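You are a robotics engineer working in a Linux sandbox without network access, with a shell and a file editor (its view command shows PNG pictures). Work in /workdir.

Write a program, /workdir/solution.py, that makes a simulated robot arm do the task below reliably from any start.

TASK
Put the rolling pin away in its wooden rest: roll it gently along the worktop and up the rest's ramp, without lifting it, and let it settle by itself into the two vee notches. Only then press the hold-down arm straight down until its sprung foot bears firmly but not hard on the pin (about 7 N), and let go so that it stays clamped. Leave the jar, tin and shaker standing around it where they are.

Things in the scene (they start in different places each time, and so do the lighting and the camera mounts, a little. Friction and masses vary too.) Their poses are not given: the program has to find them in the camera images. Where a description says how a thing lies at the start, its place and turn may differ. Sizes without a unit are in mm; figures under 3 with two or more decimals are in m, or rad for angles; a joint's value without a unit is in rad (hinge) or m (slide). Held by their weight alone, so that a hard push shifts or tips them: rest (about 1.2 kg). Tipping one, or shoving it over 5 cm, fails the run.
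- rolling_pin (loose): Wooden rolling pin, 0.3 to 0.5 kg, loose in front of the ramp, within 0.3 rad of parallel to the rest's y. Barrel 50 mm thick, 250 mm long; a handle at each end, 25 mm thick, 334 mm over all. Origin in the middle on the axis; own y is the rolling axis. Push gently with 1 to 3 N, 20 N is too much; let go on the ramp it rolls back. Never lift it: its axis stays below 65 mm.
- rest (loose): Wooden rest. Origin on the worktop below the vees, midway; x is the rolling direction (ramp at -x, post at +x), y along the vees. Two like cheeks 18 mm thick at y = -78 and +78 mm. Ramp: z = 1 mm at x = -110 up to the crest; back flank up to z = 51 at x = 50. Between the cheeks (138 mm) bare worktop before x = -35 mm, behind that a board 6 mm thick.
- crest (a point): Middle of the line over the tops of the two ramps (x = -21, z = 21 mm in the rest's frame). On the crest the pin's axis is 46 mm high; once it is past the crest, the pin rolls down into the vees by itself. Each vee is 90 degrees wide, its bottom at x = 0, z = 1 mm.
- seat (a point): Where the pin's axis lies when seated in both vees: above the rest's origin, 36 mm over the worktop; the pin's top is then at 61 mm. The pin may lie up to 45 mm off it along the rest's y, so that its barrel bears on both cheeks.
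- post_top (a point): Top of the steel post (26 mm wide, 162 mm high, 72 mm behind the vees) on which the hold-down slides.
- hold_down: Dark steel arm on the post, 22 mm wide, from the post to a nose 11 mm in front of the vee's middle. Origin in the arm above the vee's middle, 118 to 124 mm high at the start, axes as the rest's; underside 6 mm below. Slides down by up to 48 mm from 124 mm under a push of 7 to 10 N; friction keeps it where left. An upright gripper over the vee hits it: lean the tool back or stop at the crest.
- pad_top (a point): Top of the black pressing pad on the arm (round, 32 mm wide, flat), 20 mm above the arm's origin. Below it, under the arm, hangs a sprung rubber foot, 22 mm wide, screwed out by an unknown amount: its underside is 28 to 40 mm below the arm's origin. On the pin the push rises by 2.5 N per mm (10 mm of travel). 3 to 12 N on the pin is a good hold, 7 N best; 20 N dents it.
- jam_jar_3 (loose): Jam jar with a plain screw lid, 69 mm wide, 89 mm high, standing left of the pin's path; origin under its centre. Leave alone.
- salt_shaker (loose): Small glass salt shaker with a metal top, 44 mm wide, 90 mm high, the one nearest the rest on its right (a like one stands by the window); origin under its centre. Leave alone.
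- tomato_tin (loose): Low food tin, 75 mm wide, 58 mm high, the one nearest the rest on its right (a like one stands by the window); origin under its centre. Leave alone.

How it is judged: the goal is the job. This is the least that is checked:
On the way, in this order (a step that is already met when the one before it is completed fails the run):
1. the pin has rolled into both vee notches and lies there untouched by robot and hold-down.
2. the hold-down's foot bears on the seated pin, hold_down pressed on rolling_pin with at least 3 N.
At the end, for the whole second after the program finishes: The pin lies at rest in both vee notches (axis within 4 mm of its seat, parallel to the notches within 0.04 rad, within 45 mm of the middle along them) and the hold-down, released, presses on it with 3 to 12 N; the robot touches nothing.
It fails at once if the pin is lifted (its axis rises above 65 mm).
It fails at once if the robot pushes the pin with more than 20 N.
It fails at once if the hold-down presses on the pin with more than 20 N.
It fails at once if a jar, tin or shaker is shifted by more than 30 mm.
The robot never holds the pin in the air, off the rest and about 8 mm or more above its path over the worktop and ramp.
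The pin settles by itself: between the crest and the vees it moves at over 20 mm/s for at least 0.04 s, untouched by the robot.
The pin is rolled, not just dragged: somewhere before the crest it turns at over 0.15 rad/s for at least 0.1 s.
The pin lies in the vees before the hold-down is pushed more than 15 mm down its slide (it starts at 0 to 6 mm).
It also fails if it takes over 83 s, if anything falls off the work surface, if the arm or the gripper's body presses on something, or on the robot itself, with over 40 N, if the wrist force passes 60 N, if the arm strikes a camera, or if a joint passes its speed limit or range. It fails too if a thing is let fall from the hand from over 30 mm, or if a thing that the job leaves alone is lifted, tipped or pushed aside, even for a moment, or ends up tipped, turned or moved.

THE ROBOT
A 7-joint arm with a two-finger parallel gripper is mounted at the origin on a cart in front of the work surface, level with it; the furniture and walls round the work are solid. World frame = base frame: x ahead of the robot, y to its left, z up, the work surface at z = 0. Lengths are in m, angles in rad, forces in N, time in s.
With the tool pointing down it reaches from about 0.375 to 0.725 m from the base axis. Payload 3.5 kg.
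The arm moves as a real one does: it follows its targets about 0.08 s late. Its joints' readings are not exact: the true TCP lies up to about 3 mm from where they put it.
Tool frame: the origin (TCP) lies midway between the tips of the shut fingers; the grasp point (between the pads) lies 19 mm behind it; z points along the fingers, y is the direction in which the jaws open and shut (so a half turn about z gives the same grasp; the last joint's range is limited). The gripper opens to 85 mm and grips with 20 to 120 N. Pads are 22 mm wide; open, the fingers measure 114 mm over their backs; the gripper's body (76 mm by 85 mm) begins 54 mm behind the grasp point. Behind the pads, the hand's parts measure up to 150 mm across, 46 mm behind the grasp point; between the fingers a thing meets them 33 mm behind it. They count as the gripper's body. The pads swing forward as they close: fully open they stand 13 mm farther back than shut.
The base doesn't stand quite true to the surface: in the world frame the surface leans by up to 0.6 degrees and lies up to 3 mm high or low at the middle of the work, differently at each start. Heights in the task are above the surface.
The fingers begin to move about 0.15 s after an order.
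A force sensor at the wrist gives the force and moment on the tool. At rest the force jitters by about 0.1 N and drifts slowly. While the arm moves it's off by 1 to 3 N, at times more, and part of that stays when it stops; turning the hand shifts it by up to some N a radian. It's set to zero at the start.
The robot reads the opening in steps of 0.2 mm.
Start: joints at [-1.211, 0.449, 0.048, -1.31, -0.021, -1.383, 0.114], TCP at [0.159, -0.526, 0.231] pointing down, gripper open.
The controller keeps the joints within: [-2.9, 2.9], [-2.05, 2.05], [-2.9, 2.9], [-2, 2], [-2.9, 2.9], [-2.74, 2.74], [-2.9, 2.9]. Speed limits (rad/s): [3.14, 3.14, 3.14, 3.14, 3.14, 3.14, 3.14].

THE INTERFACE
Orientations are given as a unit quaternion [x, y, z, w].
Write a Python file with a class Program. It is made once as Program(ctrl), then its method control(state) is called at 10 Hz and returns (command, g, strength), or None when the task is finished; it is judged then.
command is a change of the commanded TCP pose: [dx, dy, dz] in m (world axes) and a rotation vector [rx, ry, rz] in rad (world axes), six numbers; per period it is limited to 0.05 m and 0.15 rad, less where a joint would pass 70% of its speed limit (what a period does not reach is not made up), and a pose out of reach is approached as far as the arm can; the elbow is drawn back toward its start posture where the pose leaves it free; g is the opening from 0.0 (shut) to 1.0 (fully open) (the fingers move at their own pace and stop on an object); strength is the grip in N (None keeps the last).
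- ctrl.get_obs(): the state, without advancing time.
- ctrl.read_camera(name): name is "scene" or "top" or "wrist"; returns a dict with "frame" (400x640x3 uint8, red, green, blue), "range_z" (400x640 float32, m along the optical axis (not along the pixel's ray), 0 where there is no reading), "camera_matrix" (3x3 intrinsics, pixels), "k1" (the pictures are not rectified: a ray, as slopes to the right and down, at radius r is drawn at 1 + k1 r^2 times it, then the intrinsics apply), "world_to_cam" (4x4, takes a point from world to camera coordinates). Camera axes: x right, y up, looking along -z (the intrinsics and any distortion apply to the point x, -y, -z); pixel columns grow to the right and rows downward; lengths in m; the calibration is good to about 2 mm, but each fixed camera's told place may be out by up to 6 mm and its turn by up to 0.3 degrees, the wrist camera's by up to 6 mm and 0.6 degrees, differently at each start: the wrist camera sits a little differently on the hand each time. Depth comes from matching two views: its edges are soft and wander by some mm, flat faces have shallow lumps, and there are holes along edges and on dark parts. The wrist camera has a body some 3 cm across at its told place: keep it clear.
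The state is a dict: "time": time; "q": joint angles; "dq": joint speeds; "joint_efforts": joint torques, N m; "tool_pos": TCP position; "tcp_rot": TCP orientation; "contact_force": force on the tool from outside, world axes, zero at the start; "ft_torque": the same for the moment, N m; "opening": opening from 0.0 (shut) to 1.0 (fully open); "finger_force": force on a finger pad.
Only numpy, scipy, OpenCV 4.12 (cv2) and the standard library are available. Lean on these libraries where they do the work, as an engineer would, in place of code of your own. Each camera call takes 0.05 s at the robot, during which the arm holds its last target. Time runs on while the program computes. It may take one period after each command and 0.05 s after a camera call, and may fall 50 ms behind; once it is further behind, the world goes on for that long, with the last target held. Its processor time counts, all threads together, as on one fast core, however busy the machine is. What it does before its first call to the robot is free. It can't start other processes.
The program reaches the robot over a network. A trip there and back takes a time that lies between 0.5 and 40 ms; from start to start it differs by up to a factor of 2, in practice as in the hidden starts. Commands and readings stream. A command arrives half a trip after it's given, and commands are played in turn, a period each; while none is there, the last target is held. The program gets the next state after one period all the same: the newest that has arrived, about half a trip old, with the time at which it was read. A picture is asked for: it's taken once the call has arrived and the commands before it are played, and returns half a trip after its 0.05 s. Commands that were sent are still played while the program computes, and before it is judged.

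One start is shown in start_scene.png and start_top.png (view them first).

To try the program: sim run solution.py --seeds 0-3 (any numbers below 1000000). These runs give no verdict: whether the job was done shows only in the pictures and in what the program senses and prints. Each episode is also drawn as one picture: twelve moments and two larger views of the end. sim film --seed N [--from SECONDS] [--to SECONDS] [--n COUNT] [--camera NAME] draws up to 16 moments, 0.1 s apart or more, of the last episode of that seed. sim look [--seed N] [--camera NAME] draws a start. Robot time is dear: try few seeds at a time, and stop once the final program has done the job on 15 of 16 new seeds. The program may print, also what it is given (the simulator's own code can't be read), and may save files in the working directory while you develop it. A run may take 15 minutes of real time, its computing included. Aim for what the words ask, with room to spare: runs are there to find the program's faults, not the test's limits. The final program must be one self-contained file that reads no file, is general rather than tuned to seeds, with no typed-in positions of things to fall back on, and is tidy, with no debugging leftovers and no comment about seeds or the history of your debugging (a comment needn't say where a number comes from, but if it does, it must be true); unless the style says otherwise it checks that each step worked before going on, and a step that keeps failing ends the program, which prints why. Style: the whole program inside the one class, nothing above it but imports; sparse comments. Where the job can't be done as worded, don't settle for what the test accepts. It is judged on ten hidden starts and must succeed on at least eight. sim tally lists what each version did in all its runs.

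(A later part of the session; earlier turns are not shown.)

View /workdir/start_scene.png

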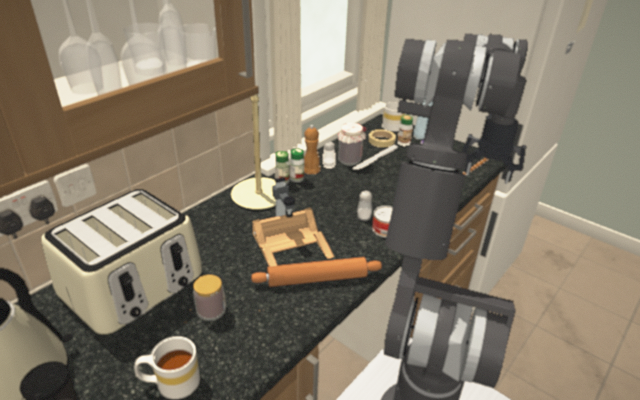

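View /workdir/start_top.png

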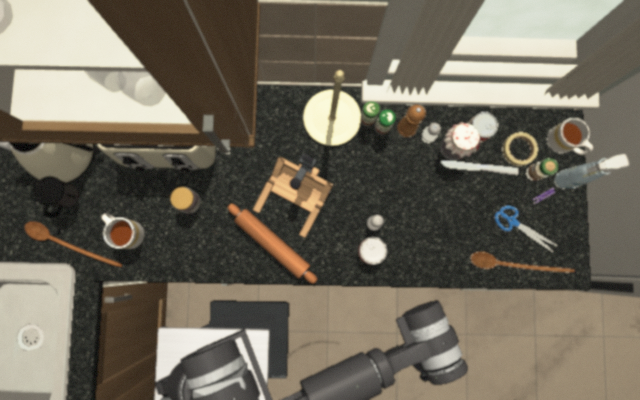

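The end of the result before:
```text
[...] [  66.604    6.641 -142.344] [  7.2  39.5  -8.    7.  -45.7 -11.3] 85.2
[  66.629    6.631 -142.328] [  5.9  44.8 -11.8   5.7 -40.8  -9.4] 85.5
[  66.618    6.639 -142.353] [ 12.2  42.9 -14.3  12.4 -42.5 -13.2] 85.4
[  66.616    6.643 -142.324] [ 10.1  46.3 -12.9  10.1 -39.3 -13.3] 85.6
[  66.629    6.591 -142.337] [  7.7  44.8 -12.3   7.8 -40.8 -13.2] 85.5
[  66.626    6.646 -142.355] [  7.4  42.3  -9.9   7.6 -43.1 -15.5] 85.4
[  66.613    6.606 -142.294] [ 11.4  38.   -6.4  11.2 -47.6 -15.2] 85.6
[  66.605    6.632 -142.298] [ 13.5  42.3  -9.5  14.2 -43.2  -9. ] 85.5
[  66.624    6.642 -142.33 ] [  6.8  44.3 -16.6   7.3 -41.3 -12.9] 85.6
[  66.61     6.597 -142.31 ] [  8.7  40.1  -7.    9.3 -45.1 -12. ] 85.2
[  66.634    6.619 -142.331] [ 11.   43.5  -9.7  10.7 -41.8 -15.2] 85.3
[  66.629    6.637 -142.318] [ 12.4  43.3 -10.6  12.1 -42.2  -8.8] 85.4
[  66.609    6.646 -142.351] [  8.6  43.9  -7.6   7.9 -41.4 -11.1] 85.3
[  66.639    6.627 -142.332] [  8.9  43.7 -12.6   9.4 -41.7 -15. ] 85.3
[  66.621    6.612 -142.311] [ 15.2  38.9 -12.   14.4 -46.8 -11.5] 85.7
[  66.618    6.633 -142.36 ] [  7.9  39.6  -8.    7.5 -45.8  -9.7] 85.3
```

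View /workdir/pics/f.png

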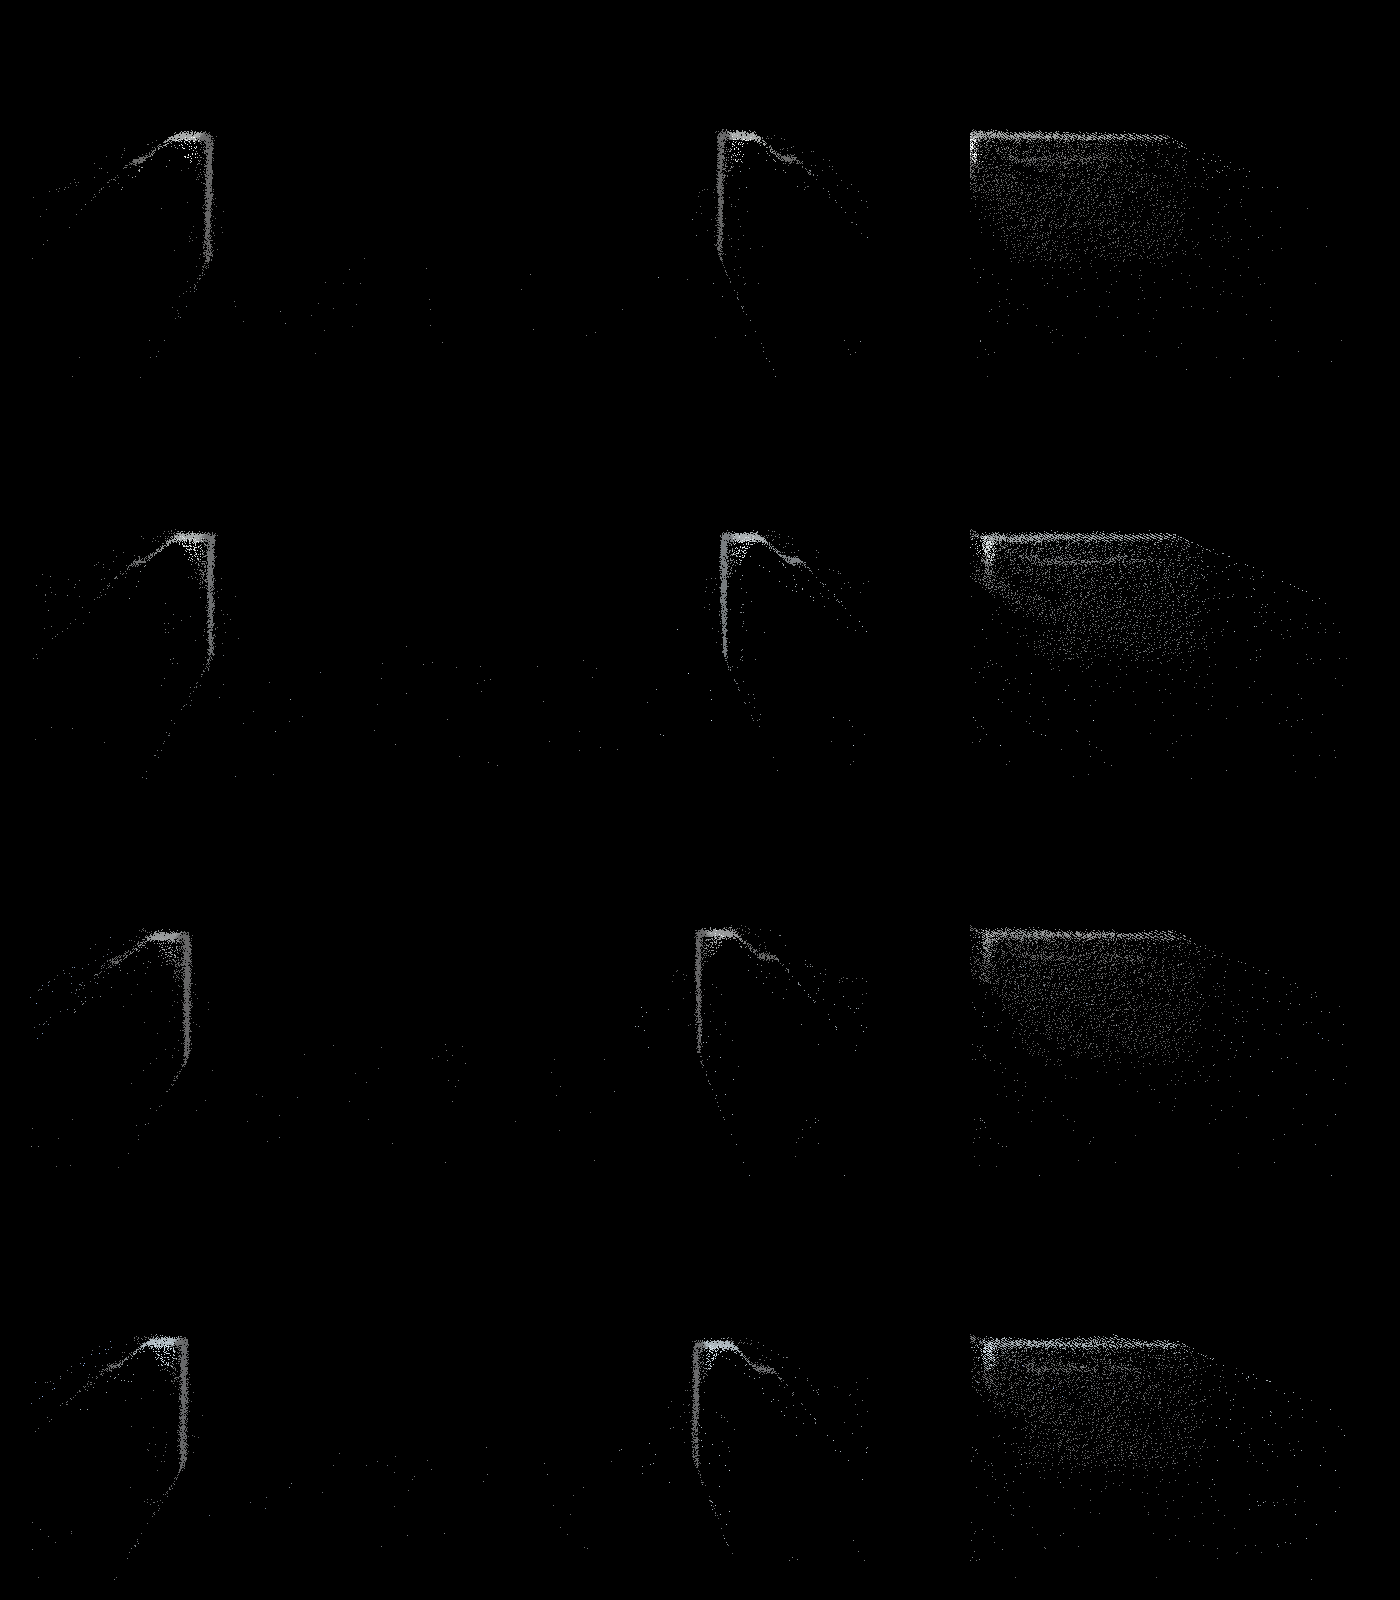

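```bash
cd /workdir; cat > solution.py <<'E'
import cv2
import numpy as np
from scipy import ndimage
from scipy.optimize import least_squares
from scipy.spatial import cKDTree
from scipy.spatial.transform import Rotation


class Program:
    """Rolls the pin into its rest and clamps it. Each step is a generator of TCP poses."""

    DT = 0.1
    PIN_RADIUS = 0.025
    SEAT_Z = 0.036
    CHEEK_Y, CHEEK_HALF = 0.078, 0.009
    CHEEK_X, CHEEK_Z = (-0.110, -0.021, 0.0, 0.050), (0.001, 0.021, 0.001, 0.051)
    CREST_X = CHEEK_X[1]
    FINGER_HALF = 0.011
    OPEN_TIP_Z = -0.013
    HAND_LENGTH, MIN_WRIST_RADIUS = 0.321, 0.43

    ROCK, STROKE, STROKE_TICKS = 0.13, 0.009, 9
    LEAD = 0.012
    MAX_PUSH = 12.0
    CLAMP_FORCE, SPRING_RATE = 7.0, 2500.0
    # Leaning back and to the right keeps the wrist motor clear of the wall cupboard.
    PRESS_YAW, PRESS_LEAN = 0.2, 0.55

    def __init__(self, ctrl):
        self.ctrl = ctrl
        self.state = self.pos = self.rot = None
        self.origin = self.axes = None
        self.opening = 1.0
        self.rays = {}
        self.camera_shift = np.zeros(3)
        self.steps = self.job()

    def control(self, state):
        self.state = state
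        if self.pos is None:
            self.pos, self.rot = self.measured_pose()
        try:
            pos, rot = next(self.steps)
        except StopIteration:
            return None
        except RuntimeError as why:
            print(f"Stopped: {why}")
            return None
        command = np.r_[pos - self.pos, (rot * self.rot.inv()).as_rotvec()]
        self.pos, self.rot = pos, rot
        return command, self.opening, 60.0

    # The job

    def job(self):
        yield from self.look(self.calibrate_wrist_camera)
        yield from self.look(self.find_rest_roughly)
        yield from self.move(self.world([-0.13, 0, 0.23]), self.axes * self.hand(0, 0.35))
        yield from self.look(self.find_rest)
        yield from self.seat_pin()
        yield from self.clamp_pin()

    def seat_pin(self):
        for _ in range(2):
            x, _, skew = yield from self.look(self.find_pin)
            start = x - 0.05 * abs(np.tan(skew)) - 0.012
            pos, rot = self.push_pose(start)
            yield from self.move(pos + [0, 0, 0.07], rot)
            yield from self.move(pos, rot, speed=0.05, guard=8.0)
            reached, trouble = yield from self.roll(start)
            if trouble is None:
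                yield from self.move(self.pos + self.axes.apply([-0.04, 0, 0.005]), self.rot, 0.08)
                yield from self.move(self.world([-0.085, 0, 0.17]), self.rot, 0.15)
                return
            print(f"Rolling failed: {trouble}")
            # Let the pin down the ramp so that it cannot run off the worktop.
            for x in np.arange(reached, start, -0.003):
                yield self.push_pose(x)
            yield from self.move(pos + [0, 0, 0.1], rot, 0.1)
        raise RuntimeError("the pin would not roll into the vees")

    def roll(self, x):
        """Strokes the pin up to the crest; returns how far the hand got and what went wrong.

        Pushed steadily, the grippy fingers brake the pin and it skids. Rocking the hand
        makes one finger rise with the barrel's surface while the other returns.
        """
        idle = yield from self.mean_force()
        rock, side = 0.0, 1
        end = self.CREST_X + 0.008
        while x < end:
            target = min(x + self.STROKE, max(x, self.CREST_X - 0.002) + 0.004)
            swing = side * self.ROCK - rock
            for phase in np.linspace(0, np.pi, self.STROKE_TICKS + 1)[1:]:
                share = (1 - np.cos(phase)) / 2
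                lead = side * self.LEAD * np.sin(phase)
                yield self.push_pose(x + (target - x) * share, rock + swing * share, lead)
                if np.linalg.norm(self.state["contact_force"] - idle) > self.MAX_PUSH:
                    return x, "the pin resists too much"
            x, rock, side = target, rock + swing, -side
            yield from self.hold(1)
            self.resync(0.004, 0.03)
            try:
                pin = yield from self.look(self.find_pin)
            except RuntimeError as why:
                return x, str(why)
            if pin[0] > self.CREST_X / 2:
                yield from self.hold(6)
                if self.is_seated((yield from self.look(self.find_pin))):
                    return x, None
        return x, "the pin did not drop into both vees"

    def clamp_pin(self):
        rot = self.hand(self.PRESS_YAW, self.PRESS_LEAN)
        view = self.world([0, 0, 0.185]) - [0.03, 0.006, 0]
        yield from self.move(view, rot)
        yield from self.look(self.check_pin)
        pad = yield from self.look(self.find_pad)
        self.opening = 0.0
        # The leaning fingertips bear on the pad with their rear edge.
        touch = self.world(pad) + rot.apply([self.FINGER_HALF, 0, 0])
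        yield from self.move(touch + [0, 0, 0.012], rot, speed=0.04)
        if self.state["opening"] > 0.05:
            yield from self.hold(10)
        if self.state["opening"] > 0.05:
            raise RuntimeError("the fingers did not shut")
        try:
            load, travel = yield from self.press(touch[2])
        except RuntimeError:
            yield from self.move(self.pos + [0, 0, 0.06], rot, speed=0.05)
            raise
        yield from self.move(self.pos + [0, 0, 0.02], rot, speed=0.025)
        self.opening = 1.0
        yield from self.move(view, rot, speed=0.06)
        yield from self.look(self.check_pin)
        lowered = pad[2] - (yield from self.look(self.find_pad))[2]
        if lowered < travel - 0.004:
            raise RuntimeError("the hold-down did not stay down")
        print(f"Done: pin seated, hold-down lowered {lowered * 1e3:.0f} mm, about {load:.1f} N on the pin.")

    def press(self, touch_z):
        """Pushes until the force exceeds the slide's own friction by the clamp force."""
        idle = yield from self.mean_force()
        pushes, sliding = [], []
        contact_z, step = None, 0.0006
        while True:
            yield self.pos - [0, 0, step], self.rot
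            z = self.state["tool_pos"][2]
            pushes.append(self.state["contact_force"][2] - idle[2])
            push = np.median(pushes[-3:])
            if push > 22.0:
                raise RuntimeError("the hold-down jams")
            if contact_z is None:
                if push > 4.0:
                    contact_z = z
                elif z < touch_z - 0.012:
                    raise RuntimeError("the fingers missed the pad")
                if z < touch_z + 0.004 or contact_z is not None:
                    step = 0.0003
                continue
            travel = contact_z - z
            if travel > 0.045:
                raise RuntimeError("the foot did not meet the pin")
            if travel < 0.014:  # the foot starts at least 17 mm above the pin
                sliding.append(push)
                continue
            load = push - np.median(sliding)
            if load < 1.0:
                sliding.append(push)
            if load > self.CLAMP_FORCE - 0.4:
                return load, travel
            step = np.clip(0.15 * (self.CLAMP_FORCE - load) / self.SPRING_RATE, 0.00008, 0.0003)

    # Poses and motion

    def world(self, point):
        return self.origin + self.axes.apply(point)

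    def local(self, points):
        return self.axes.inv().apply(points - self.origin)

    @staticmethod
    def hand(yaw, lean):
        return Rotation.from_euler("ZYX", [yaw, -lean, np.pi])

    def push_pose(self, x, rock=0.0, lead=0.0):
        """The pose in which the open fingers' edges touch a pin whose axis is at x."""
        axis = self.world([x, 0, np.interp(x, [-0.120, -0.026], [0.025, 0.046])])
        room = np.hypot(*axis[:2]) - 0.03 - self.MIN_WRIST_RADIUS
        clear_of_hold_down = np.interp(x, [-0.11, -0.03], [0.0, 0.42])
        lean = np.clip(room / self.HAND_LENGTH, clear_of_hold_down, max(0.2, clear_of_hold_down))
        rot = self.axes * self.hand(0, lean) * Rotation.from_euler("ZX", [lead, rock])
        overlap = 0.009
        return axis - rot.apply([self.PIN_RADIUS + self.FINGER_HALF, 0, self.OPEN_TIP_Z - overlap]), rot

    def measured_pose(self):
        return np.array(self.state["tool_pos"]), Rotation.from_quat(self.state["tcp_rot"])

    def resync(self, distance, angle):
        """Adopts the measured pose if the controller has dropped part of the commands."""
        pos, rot = self.measured_pose()
        off = np.linalg.norm(pos - self.pos) > distance or (rot * self.rot.inv()).magnitude() > angle
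        if off:
            self.pos, self.rot = pos, rot
        return off

    def move(self, pos, rot, speed=0.18, guard=None):
        idle = np.array(self.state["contact_force"])
        for _ in range(3):
            pos0, rot0 = self.pos, self.rot
            turn = (rot * rot0.inv()).as_rotvec()
            duration = max(np.linalg.norm(pos - pos0) / speed, np.linalg.norm(turn) / 0.6, 0.4)
            for phase in np.linspace(0, np.pi, round(duration / self.DT) + 1)[1:]:
                share = (1 - np.cos(phase)) / 2
                yield pos0 + (pos - pos0) * share, Rotation.from_rotvec(turn * share) * rot0
                if guard and np.linalg.norm(self.state["contact_force"] - idle) > guard:
                    yield from self.move(pos0, rot0)
                    raise RuntimeError("the hand met something on its way")
            yield from self.hold(3)
            if not self.resync(0.004, 0.02):
                return
        raise RuntimeError(f"the arm cannot reach {np.round(pos, 3)}")

    def hold(self, ticks):
        for _ in range(ticks):
            yield self.pos, self.rot

    def mean_force(self):
        forces = []
        for pose in self.hold(3):
            yield pose
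            forces.append(self.state["contact_force"])
        return np.mean(forces, axis=0)

    # Vision

    def look(self, finder):
        for _ in range(2):
            try:
                return finder()
            except RuntimeError:
                yield from self.hold(2)
        return finder()

    def cloud(self, name, stride=1):
        """World points on the pixel grid, NaN where there is no depth."""
        shot = self.ctrl.read_camera(name)
        depth = shot["range_z"][::stride, ::stride]
        if (name, stride) not in self.rays:
            pixels = np.dstack(np.indices(depth.shape)[::-1]).reshape(-1, 1, 2) * float(stride)
            slopes = cv2.undistortPoints(pixels, shot["camera_matrix"], np.array([shot["k1"], 0, 0, 0]))
            self.rays[name, stride] = np.dstack([slopes.reshape(*depth.shape, 2), np.ones(depth.shape)]) * [1, -1, -1]
        to_world = np.linalg.inv(shot["world_to_cam"])
        points = self.rays[name, stride] * np.where(depth > 0, depth, np.nan)[..., None]
        return points @ to_world[:3, :3].T + to_world[:3, 3]

    def tool_points(self, stride):
        points = self.cloud("wrist", stride).reshape(-1, 3)
        pos, rot = self.measured_pose()
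        return rot.inv().apply(points[np.isfinite(points[:, 2])] - pos) + self.camera_shift

    def wrist_points(self, stride):
        """What the wrist camera sees, less the hand, in the rest's frame."""
        points = self.tool_points(stride)
        pos, rot = self.measured_pose()
        return self.local(pos + rot.apply(points[(points[:, 0] > 0.02) | (points[:, 2] > 0.015)]))

    @staticmethod
    def enough(points, count, what):
        if len(points) < count:
            raise RuntimeError(f"cannot see the {what}")
        return points

    def calibrate_wrist_camera(self):
        """Takes the camera's offset from where it sees the open finger pads."""
        points = self.tool_points(1)
        x, y, z = points.T
        corners = []
        for side in (1, -1):
            near = (abs(side * y - 0.046) < 0.016) & (abs(x) < 0.025) & (z > -0.042) & (z < 0.005)
            finger = self.enough(points[near], 300, "fingers")
            front = np.percentile(finger[:, 0], 88)
            inner = np.median(finger[abs(finger[:, 0] - front + self.FINGER_HALF) < 0.006, 1])
            tip = np.percentile(finger[abs(finger[:, 1] - inner) < 0.0008, 2], 99.5)
            corners.append([front, inner, tip])
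        self.camera_shift = [self.FINGER_HALF, 0, self.OPEN_TIP_Z] - np.mean(corners, axis=0)

    def find_rest_roughly(self):
        """From above: the pin is the long low blob, the hold-down the tall bar beyond it."""
        points = self.cloud("top")
        height = points[..., 2]
        labels, _ = ndimage.label(height > 0.03)
        tall = points[(height > 0.115) & (height < 0.18)]
        for label in np.flatnonzero(np.bincount(labels.ravel()) > 500)[1:]:
            blob = points[labels == label]
            centre = blob.mean(axis=0)
            variances, directions = np.linalg.eigh(np.cov(blob[:, :2].T))
            across, along = np.sqrt(variances)
            if not (0.06 < along < 0.11 and 0.007 < across < 0.025 and centre[2] < 0.06):
                continue
            ahead = directions[:, 0] * np.sign(directions[:, 0] @ centre[:2])
            offset = tall[:, :2] - centre[:2]
            bar = tall[(abs(offset @ ahead - 0.19) < 0.11) & (abs(offset @ directions[:, 1]) < 0.13), :2]
            if len(bar) < 80:
                continue
            bar = self.enough(bar[np.linalg.norm(bar - np.median(bar, axis=0), axis=1) < 0.085], 80, "hold-down")
            heading = np.linalg.eigh(np.cov(bar.T))[1][:, 1]
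            heading *= np.sign(heading @ ahead)
            self.origin = np.r_[bar.mean(axis=0) - 0.045 * heading, 0]
            self.axes = Rotation.from_euler("z", np.arctan2(heading[1], heading[0]))
            return
        raise RuntimeError("cannot see the pin in front of the rest")

    def find_rest(self):
        """Levels the rest's frame on the worktop and fits the cheeks' top faces."""
        points = self.wrist_points(2)
        top = points[(abs(points[:, 2]) < 0.012) & (np.hypot(points[:, 0] + 0.05, points[:, 1]) < 0.2)]
        top = self.enough(top[(abs(top[:, 1]) > 0.11) | (top[:, 0] < -0.05)], 500, "worktop")[::6]
        a, b, c = least_squares(lambda p: top[:, :2] @ p[:2] + p[2] - top[:, 2], np.zeros(3),
                                loss="soft_l1", f_scale=0.001).x
        tilt = Rotation.from_rotvec([b, -a, 0])
        points = tilt.inv().apply(points - [0, 0, c])

        x, y = np.meshgrid(np.linspace(self.CHEEK_X[0], self.CHEEK_X[-1], 161),
                           self.CHEEK_Y + np.linspace(-self.CHEEK_HALF, self.CHEEK_HALF, 19))
        cheek = np.c_[x.ravel(), y.ravel(), np.interp(x.ravel(), self.CHEEK_X, self.CHEEK_Z)]
        model = cKDTree(np.r_[cheek, cheek * [1, -1, 1]])

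        def placed(p, cloud):
            return Rotation.from_euler("z", -p[2]).apply(cloud - [p[0], p[1], 0])

        pad = self.pad_centre(points)
        pose = np.r_[pad[:2], 0]
        for width in (0.025, 0.014):
            x, y, z = placed(pose, points).T
            near = (abs(abs(y) - self.CHEEK_Y) < width) & (x > -0.085) & (x < 0.033) & (z > 0.008)
            near &= abs(z - np.interp(x, self.CHEEK_X, self.CHEEK_Z)) < width / 4
            seen = self.enough(points[near], 100, "rest's cheeks")
            fit = least_squares(lambda p: model.query(placed(p, seen))[0], pose,
                                x_scale=[1, 1, 10], loss="soft_l1", f_scale=0.002, max_nfev=25)
            pose = fit.x
        if np.median(fit.fun) > 0.002 or np.linalg.norm(pose[:2] - pad[:2]) > 0.008:
            raise RuntimeError("what the camera sees does not match the rest")
        self.origin = self.world(tilt.apply([pose[0], pose[1], 0]) + [0, 0, c])
        self.axes = self.axes * tilt * Rotation.from_euler("z", pose[2])

    def pad_centre(self, points):
        near = points[(np.hypot(points[:, 0], points[:, 1]) < 0.035) & (points[:, 2] > 0.09)]
        level = np.percentile(self.enough(near, 60, "pad")[:, 2], 70)
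        return self.enough(near[abs(near[:, 2] - level) < 0.0025], 40, "pad").mean(axis=0)

    def find_pad(self):
        return self.pad_centre(self.wrist_points(2))

    def fit_pin(self, points):
        """The pin's axis in the rest's frame: x and z midway between the cheeks, and its skew."""
        def gap(p, cloud):
            axis = np.array([-np.tan(p[2]), 1, p[3]])
            arm = np.cross(cloud - [p[0], 0, p[1]], axis / np.linalg.norm(axis))
            return np.linalg.norm(arm, axis=1) - self.PIN_RADIUS

        x, y, z = points.T
        points = points[(abs(y) < 0.1) & (x > -0.25) & (x < 0.028) & (z > 0.033) & (z < 0.075)]
        barrel = self.enough(points[abs(points[:, 1]) < 0.06], 100, "pin")
        axis = [np.median(barrel[:, 0]), np.percentile(barrel[:, 2], 85) - self.PIN_RADIUS, 0, 0]
        for _ in range(2):
            sample = barrel[::1 + len(barrel) // 700]
            axis = least_squares(gap, axis, args=(sample,), x_scale=[1, 1, 10, 10],
                                 loss="soft_l1", f_scale=0.001, max_nfev=25).x
            barrel = self.enough(points[abs(gap(axis, points)) < 0.003], len(points) / 2, "pin")
        return axis[:3]

    def find_pin(self):
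        return self.fit_pin(self.wrist_points(3))

    def is_seated(self, pin):
        x, z, skew = pin
        return abs(x) < 0.008 and abs(z - self.SEAT_Z) < 0.006 and abs(skew) < 0.05

    def check_pin(self):
        points = self.wrist_points(2)
        if not self.is_seated(self.fit_pin(points)):
            raise RuntimeError("the pin does not lie in both vees")
        ridge = points[(abs(points[:, 0]) < 0.012) & (abs(points[:, 1]) < 0.19) & (abs(points[:, 2] - 0.061) < 0.007)]
        if abs(np.percentile(self.enough(ridge, 100, "pin")[:, 1], [1, 99]).mean()) > 0.045:
            raise RuntimeError("the pin lies too far to one side")
E
cat > dbg_tail.py <<'E'


import pickle, time
Base=Program
class Program(Base):
    def __init__(s,ctrl):
        s.L=[];s.P=[];s.ev=[];s.id=None;s.tag='';real=ctrl
        class C:
            def read_camera(_,n):
                c=real.read_camera(n);s.P.append((s.tag,n,c,s.state));return c
        super().__init__(C());np.set_printoptions(precision=1,suppress=True)
    def control(s,st):
        t=time.process_time();r=super().control(st);s.L.append((st,s.pos,s.rot.as_quat(),s.tag,time.process_time()-t))
        if r is None:
            n='r_%d_%d'%(s.origin[0]*1e3,-s.origin[1]*1e3);print(n)
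            pickle.dump((s.L,s.P,s.origin,s.axes.as_quat(),s.camera_shift),open('/workdir/data/%s.pkl'%n,'wb'))
        return r
    def roll(s,x):
        s.tag='roll';r=yield from super().roll(x);s.tag='';print('roll end %.1f'%s.state['time'],r);return r
    def press(s,z):
        s.tag='press';r=yield from super().press(z);s.tag='';print('press',r);return r
    def resync(s,a,b):
        p=s.pos;r=super().resync(a,b)
        if r:print('resync %.1f'%s.state['time'],s.tag,(s.pos-p)*1e3)
        return r
    def pad_centre(s,p):
        r=super().pad_centre(p);print('pad',r*1e3);return r
    def fit_pin(s,p):
        r=super().fit_pin(p)
        if s.tag=='':print('pin',r*1e3)
        return r
E
cat > an.py <<'E'
import sys,pickle,numpy as np,cv2,glob,os
from solution import Program,Rotation as Rot
from scipy import ndimage as ni
np.set_printoptions(precision=1,suppress=True,linewidth=220)
V='-v' in sys.argv
def load(f):
    L,P,o,q,sh=pickle.load(open(f,'rb'))
    class C:
        def read_camera(s,n):return s.c
    g=Program(C());g.origin=o;g.axes=Rot.from_quat(q);g.camera_shift=sh
    return L,P,g
def unwrap(g,c,pin):
    pos,rot=g.measured_pose();a=np.radians(np.arange(-55,55,.5))[:,None];y=np.linspace(-.07,.07,140)[None]
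    u=.025*np.sin(a);X=np.stack([pin[0]+u*np.cos(pin[2])-y*np.sin(pin[2]),y*np.cos(pin[2])+u*np.sin(pin[2]),pin[1]+.025*np.cos(a)+0*y],-1)
    W=g.world(X.reshape(-1,3))-rot.apply(g.camera_shift);T=c['world_to_cam'];p=(W@T[:3,:3].T+T[:3,3])*[1,-1,-1]
    uv=cv2.projectPoints(p,np.zeros(3),np.zeros(3),c['camera_matrix'],np.array([c['k1'],0,0,0]))[0].reshape(*X.shape[:2],2).astype(np.float32)
    im=np.log(cv2.remap(c['frame'].astype(np.float32).sum(2),uv,None,cv2.INTER_LINEAR)+1)
    return np.clip(ni.gaussian_filter(im,(1.5,4))-ni.gaussian_filter(im,(8,4)),-.03,.03)
def shift(a,b):
    sc=[np.corrcoef(a[25:-75].ravel(),b[25+k:len(b)-75+k].ravel())[0,1] for k in range(-15,65)]
    return (np.argmax(sc)-15)*.5,max(sc)
if __name__=='__main__':
  strips=[]
  for f in [a for a in sys.argv[1:] if a!='-v']:
    L,P,g=load(f);prev=None;rows=[];U=[]
    for t,n,c,st in P:
        if t!='roll':continue
        g.ctrl.c=c;g.state=st;pin=g.find_pin();u=unwrap(g,c,pin);U.append(u)
        pos,rot=g.measured_pose()
        if prev:
            d,s=shift(prev[1],u);F=np.array([g.axes.inv().apply(l[0]['contact_force']) for l in L if prev[2]<l[0]['time']<=st['time']])
            rows.append([st['time'],*pin*1e3,(pin[0]-prev[0][0])*1e3,np.radians(d)*25,s,*F.mean(0),np.linalg.norm(F,axis=1).max(),*(rot.inv().apply(g.world([pin[0],0,pin[1]])-pos)*1e3)[::2],st['q'][3]*10])
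        prev=pin,u,st['time']
    R=np.array(rows);k=(R[:,1]<-15)&(R[:,4]>1)&(R[:,6]>.4)
    if V:print('t x z skew | dx rolled corr | Fmean Fmax | pin in tool x z | q4');print(R)
    r=R[:,1]>-112
    print(f,'rolled/advanced: flat %.0f/%.0f ramp %.0f/%.0f'%(R[k&~r,5].sum(),R[k&~r,4].sum(),R[k&r,5].sum(),R[k&r,4].sum()),'skew0 %.0f Fmax %.1f cpu %.2f q4 %.2f'%(R[0,3],R[:,10].max(),max(l[4] for l in L),min(l[0]['q'][3] for l in L)))
    pr=np.array([[l[1][2]*1e3,l[0]['tool_pos'][2]*1e3,*l[0]['contact_force']] for l in L if l[3]=='press'])
    if V and len(pr):print(pr[::2].T)
    strips.append(np.hstack((U+[U[0]*0]*24)[:22]))
  cv2.imwrite('pics/u.png',cv2.resize((np.vstack(strips[:8])*4000+128).astype(np.uint8),None,fx=.6,fy=1))
E
cat solution.py dbg_tail.py > dbg.py; sim run dbg.py --seeds 0-1 && python3 an.py -v data/r_*
```

```text
seed 0: ran (20.11 s, 0.07 s of it while the program computed)
  peaks (forces smoothed over 0.04 s; joint_speed as a share of its limit): {'wrist_N': 17.2, 'joint_speed': 0.57}
  printed:
    pad [  1.2   1.4 138.6]
    pin [-156.1   24.6   93.9]
    resync 9.2 roll [-3.3 -3.6  0.3]
    resync 10.2 roll [3.1 4.4 1.3]
    roll end 11.2 (np.float64(-0.13684670147963296), 'the pin resists too much')
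    Rolling failed: the pin resists too much
    pin [-125.    24.2   88.1]
    roll end 17.5 (np.float64(-0.1414379500300369), 'the pin resists too much')
    Rolling failed: the pin resists too much
    Stopped: the pin would not roll into the vees
    r_557_364
seed 1: ran (59.38 s, 0.05 s of it while the program computed)
  peaks (forces smoothed over 0.04 s; joint_speed as a share of its limit): {'wrist_N': 18.8, 'joint_speed': 0.58}
  printed:
    pad [ 10.2  -4.7 141.9]
    pin [-149.6   24.7 -310.1]
    resync 11.5 roll [-3.4 -2.2 -0.5]
    resync 12.6 roll [4.9 4.4 1.9]
    roll end 13.5 (np.float64(-0.12358633135012582), 'the pin resists too much')
    Rolling failed: the pin resists too much
    pin [-121.4   24.6  -44.4]
    resync 20.5 roll [-3.2 -3.1 -1.2]
    resync 21.6 roll [3.1 3.  1.4]
    resync 22.6 roll [-7.8 -4.5 -3.4]
    resync 23.7 roll [7.1 4.6 2.6]
    resync 24.8 roll [-4.6 -4.8 -1.9]
    resync 25.8 roll [5.8 5.3 2.9]
    resync 26.9 roll [-5.6 -5.4 -2.7]
    resync 28.0 roll [5.7 5.7 2.8]
    resync 29.0 roll [-6.1 -5.8 -3.5]
    resync 30.1 roll [6.7 6.9 3.7]
    resync 31.2 roll [-7.  -7.3 -3.8]
    resync 32.2 roll [5.9 8.3 2.9]
    resync 33.3 roll [-4.4 -9.1 -1.4]
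    resync 34.4 roll [3.9 8.3 1.1]
    roll end 35.0 (-0.015, None)
    resync 35.9  [-2.  -4.7 -0.5]
    pin [ 0.7 36.5 -2.7]
    pad [ -0.2  -0.3 142.6]
    press (np.float64(6.741020992378594), np.float64(0.03106521090739503))
    pin [ 0.6 36.4 -4.7]
    pad [ -0.1  -0.3 111.7]
    Done: pin seated, hold-down lowered 31 mm, about 6.7 N on the pin.
    r_574_253
seed 0 drawn, picture: /workdir/pics/film_30_0.png
seed 1 drawn, picture: /workdir/pics/film_30_1.png
2 run
t x z skew | dx rolled corr | Fmean Fmax | pin in tool x z | q4
[[   8.1 -149.1   23.9   88.7    6.6    6.8    0.2   -0.8    0.1   -0.1    2.6   42.   -17.9  -19.5]
 [   9.2 -135.7   23.7   90.9   13.4   13.7    0.5   -0.3   -0.4   -0.1    2.2   46.3  -17.6  -19.5]
 [  10.2 -131.6   24.    89.1    4.1    2.     0.2   -0.5   -0.1   -0.2    1.8   40.6  -18.   -19.1]]
data/r_557_364.pkl rolled/advanced: flat 14/13 ramp 0/0 skew0 89 Fmax 2.6 cpu 0.19 q4 -1.97
t x z skew | dx rolled corr | Fmean Fmax | pin in tool x z | q4
[[   8.3 -143.7   24.6 -311.7    5.5    4.8    0.9   -0.1    0.3    0.2    1.3   52.7  -20.3  -19.8]
 [   9.3 -138.7   24.4 -256.1    5.    -2.4    0.9   -1.     0.5    1.     2.5   50.3  -20.1  -19.1]
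 [  10.4 -128.4   25.9 -244.7   10.3    8.9    0.9   -0.4    0.2    0.2    1.4   48.6  -20.2  -19.6]
 [  11.5 -127.9   24.4 -139.9    0.5    2.     0.2   -1.2    0.4    0.9    3.2   43.4  -20.7  -19. ]
 [  12.6 -114.9   26.  -100.    13.1   10.7    1.    -0.5    0.     0.1    2.1   40.7  -19.5  -19.5]
 [  20.5 -120.8   24.4  -43.    -5.9    0.4    0.3   -0.1    0.4    0.3   16.1   44.2  -21.2  -18.9]
 [  21.6 -113.2   25.6  -43.5    7.6    7.4    1.    -0.3    0.2   -0.4    1.4   37.9  -19.8  -19.4]
 [  22.6 -115.3   24.8   -9.6   -2.1   -3.3    0.3   -2.2    0.8    2.2   12.4   35.7  -22.4  -18.9]
 [  23.7  -93.6   29.9   13.7   21.7   11.8    0.9   -1.     0.1    0.     3.8   35.7  -18.6  -19.1]
 [  24.8  -93.5   29.8   12.     0.1    0.7    0.9   -0.3    0.6   -0.3    1.8   36.4  -21.5  -18.4]
 [  25.8  -77.    33.7   13.8   16.6   12.2    0.8   -0.8   -0.2   -0.1    2.2   35.7  -18.2  -18.6]
 [  26.9  -76.3   33.6   13.8    0.7    1.3    1.    -0.4    0.6   -0.3    2.4   36.6  -22.1  -17.9]
 [  28.   -59.1   37.7   14.8   17.2   12.2    0.9   -1.1   -0.1   -0.1    2.1   35.6  -18.3  -18.5]
 [  29.   -58.6   37.4   14.5    0.5    0.4    1.    -0.4    0.7    0.     2.4   36.8  -22.5  -18.2]
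 [  30.1  -39.9   42.    14.4   18.8   12.9    0.9   -0.9    0.    -0.3    3.    35.6  -17.4  -18.6]
 [  31.2  -41.3   41.1   15.1   -1.4   -1.3    1.    -0.6    0.8   -0.4    2.1   36.8  -22.3  -18.6]
 [  32.2  -22.3   45.5   18.5   19.    -0.7    0.8   -2.1   -0.1    0.4    3.4   36.   -17.3  -18.7]
 [  33.3  -20.4   45.    24.1    1.9    2.2    0.8   -0.2    0.7   -0.1    2.3   36.9  -20.9  -18.3]
 [  34.4    1.2   36.5   -4.1   21.6    4.8    0.3   -0.1    0.5    0.1    1.9   44.5   -5.4  -18.3]
 [  35.     1.2   36.4   -4.9   -0.     0.2    0.9    0.     0.4    0.2    1.    45.7   -6.   -18.3]]
data/r_574_253.pkl rolled/advanced: flat 29/41 ramp 51/95 skew0 -312 Fmax 16.1 cpu 0.17 q4 -1.98
[[159.9 159.9 158.7 157.5 156.3 155.1 153.9 152.7 151.5 150.6 150.  149.4 148.8 148.2 147.6 147.  146.4 145.8 145.2 144.6 144.  143.4 142.8 142.2 141.6 141.  140.4 139.8 139.2 138.6 138.  137.4 136.8 136.2 135.6 135.
  134.4 133.8 133.2 132.6 132.  131.4 130.8 130.2 129.6 129.  128.4 127.8 127.2 126.6 126.  125.4 124.8 124.2 123.6 123.  122.4 121.8 121.2 120.6 120.  119.4 118.8 118.2 117.6 117.  116.5 116.1 115.8 115.6 115.4 115.2
  115.1 114.9]
 [160.1 160.1 159.4 158.3 157.5 156.8 156.2 154.9 153.1 151.6 150.7 150.1 149.5 148.8 148.3 148.  147.8 147.6 146.9 146.3 145.7 145.1 144.5 143.9 143.3 142.7 142.1 141.5 140.9 140.2 139.7 139.  138.4 137.8 137.2 136.6
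  136.  135.4 134.8 134.2 133.6 133.  132.4 131.8 131.2 130.6 130.  129.4 128.8 128.2 127.5 126.9 126.3 125.8 125.2 124.6 124.  123.3 122.7 122.2 121.5 120.9 120.4 119.7 119.3 118.8 118.3 117.9 117.6 117.4 117.2 117.1
  117.  116.9]
 [ -0.1   0.    0.4   0.1  -0.3   0.   -0.1   0.1  -0.1  -0.1  -0.1  -0.2  -0.1  -0.3  -0.2  -1.2  -3.6  -5.1  -5.1  -5.   -4.8  -4.9  -4.9  -5.2  -5.1  -4.8  -4.9  -4.9  -5.   -5.1  -5.   -4.6  -4.8  -4.5  -4.5  -4.6
   -4.5  -4.4  -4.3  -4.6  -4.9  -4.6  -4.7  -4.4  -4.4  -4.7  -4.5  -4.5  -4.6  -4.6  -4.5  -4.5  -4.7  -4.6  -4.7  -4.6  -4.7  -4.7  -4.7  -4.9  -4.8  -4.6  -4.9  -4.7  -5.7  -6.2  -6.8  -7.4  -7.9  -8.   -8.2  -8.3
   -8.4  -8.7]
 [  0.4   0.8   0.5   0.4   0.6   0.4   0.4   0.7   0.2   0.5   0.3   0.4   0.3   0.6   0.5   0.9   1.9   2.3   2.2   2.4   2.3   2.2   2.1   2.2   2.2   2.3   2.2   2.4   2.5   2.5   2.3   2.4   2.8   2.6   2.5   2.5
    2.8   2.6   2.8   2.7   2.7   2.7   2.5   2.7   2.3   2.5   2.4   2.7   2.4   2.9   2.5   2.5   2.7   2.8   2.6   2.6   2.6   2.6   2.4   2.7   2.2   2.7   2.9   2.8   2.9   3.2   3.4   3.4   3.7   3.8   3.8   3.8
    4.    4.1]
 [  0.3   0.2   0.4   0.3   0.6   0.2   0.5   0.3   0.6   0.5   0.4   0.1   0.4   0.3   0.4   3.2   7.5   9.6   9.5   9.5   9.3   9.2   9.3   9.5   9.7   9.4   9.4   9.5   9.6   9.4   9.4   9.4   9.7   9.7   9.7   9.6
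    9.9   9.9   9.8   9.6   9.6   9.6   9.9   9.7   9.5   9.6   9.5   9.7   9.6  10.   10.   10.    9.9   9.6   9.7   9.5   9.9   9.7   9.5   9.6   9.8   9.6   9.5   9.8  11.1  12.   13.1  14.   14.7  15.1  15.3  15.6
   15.9  16.1]]
```

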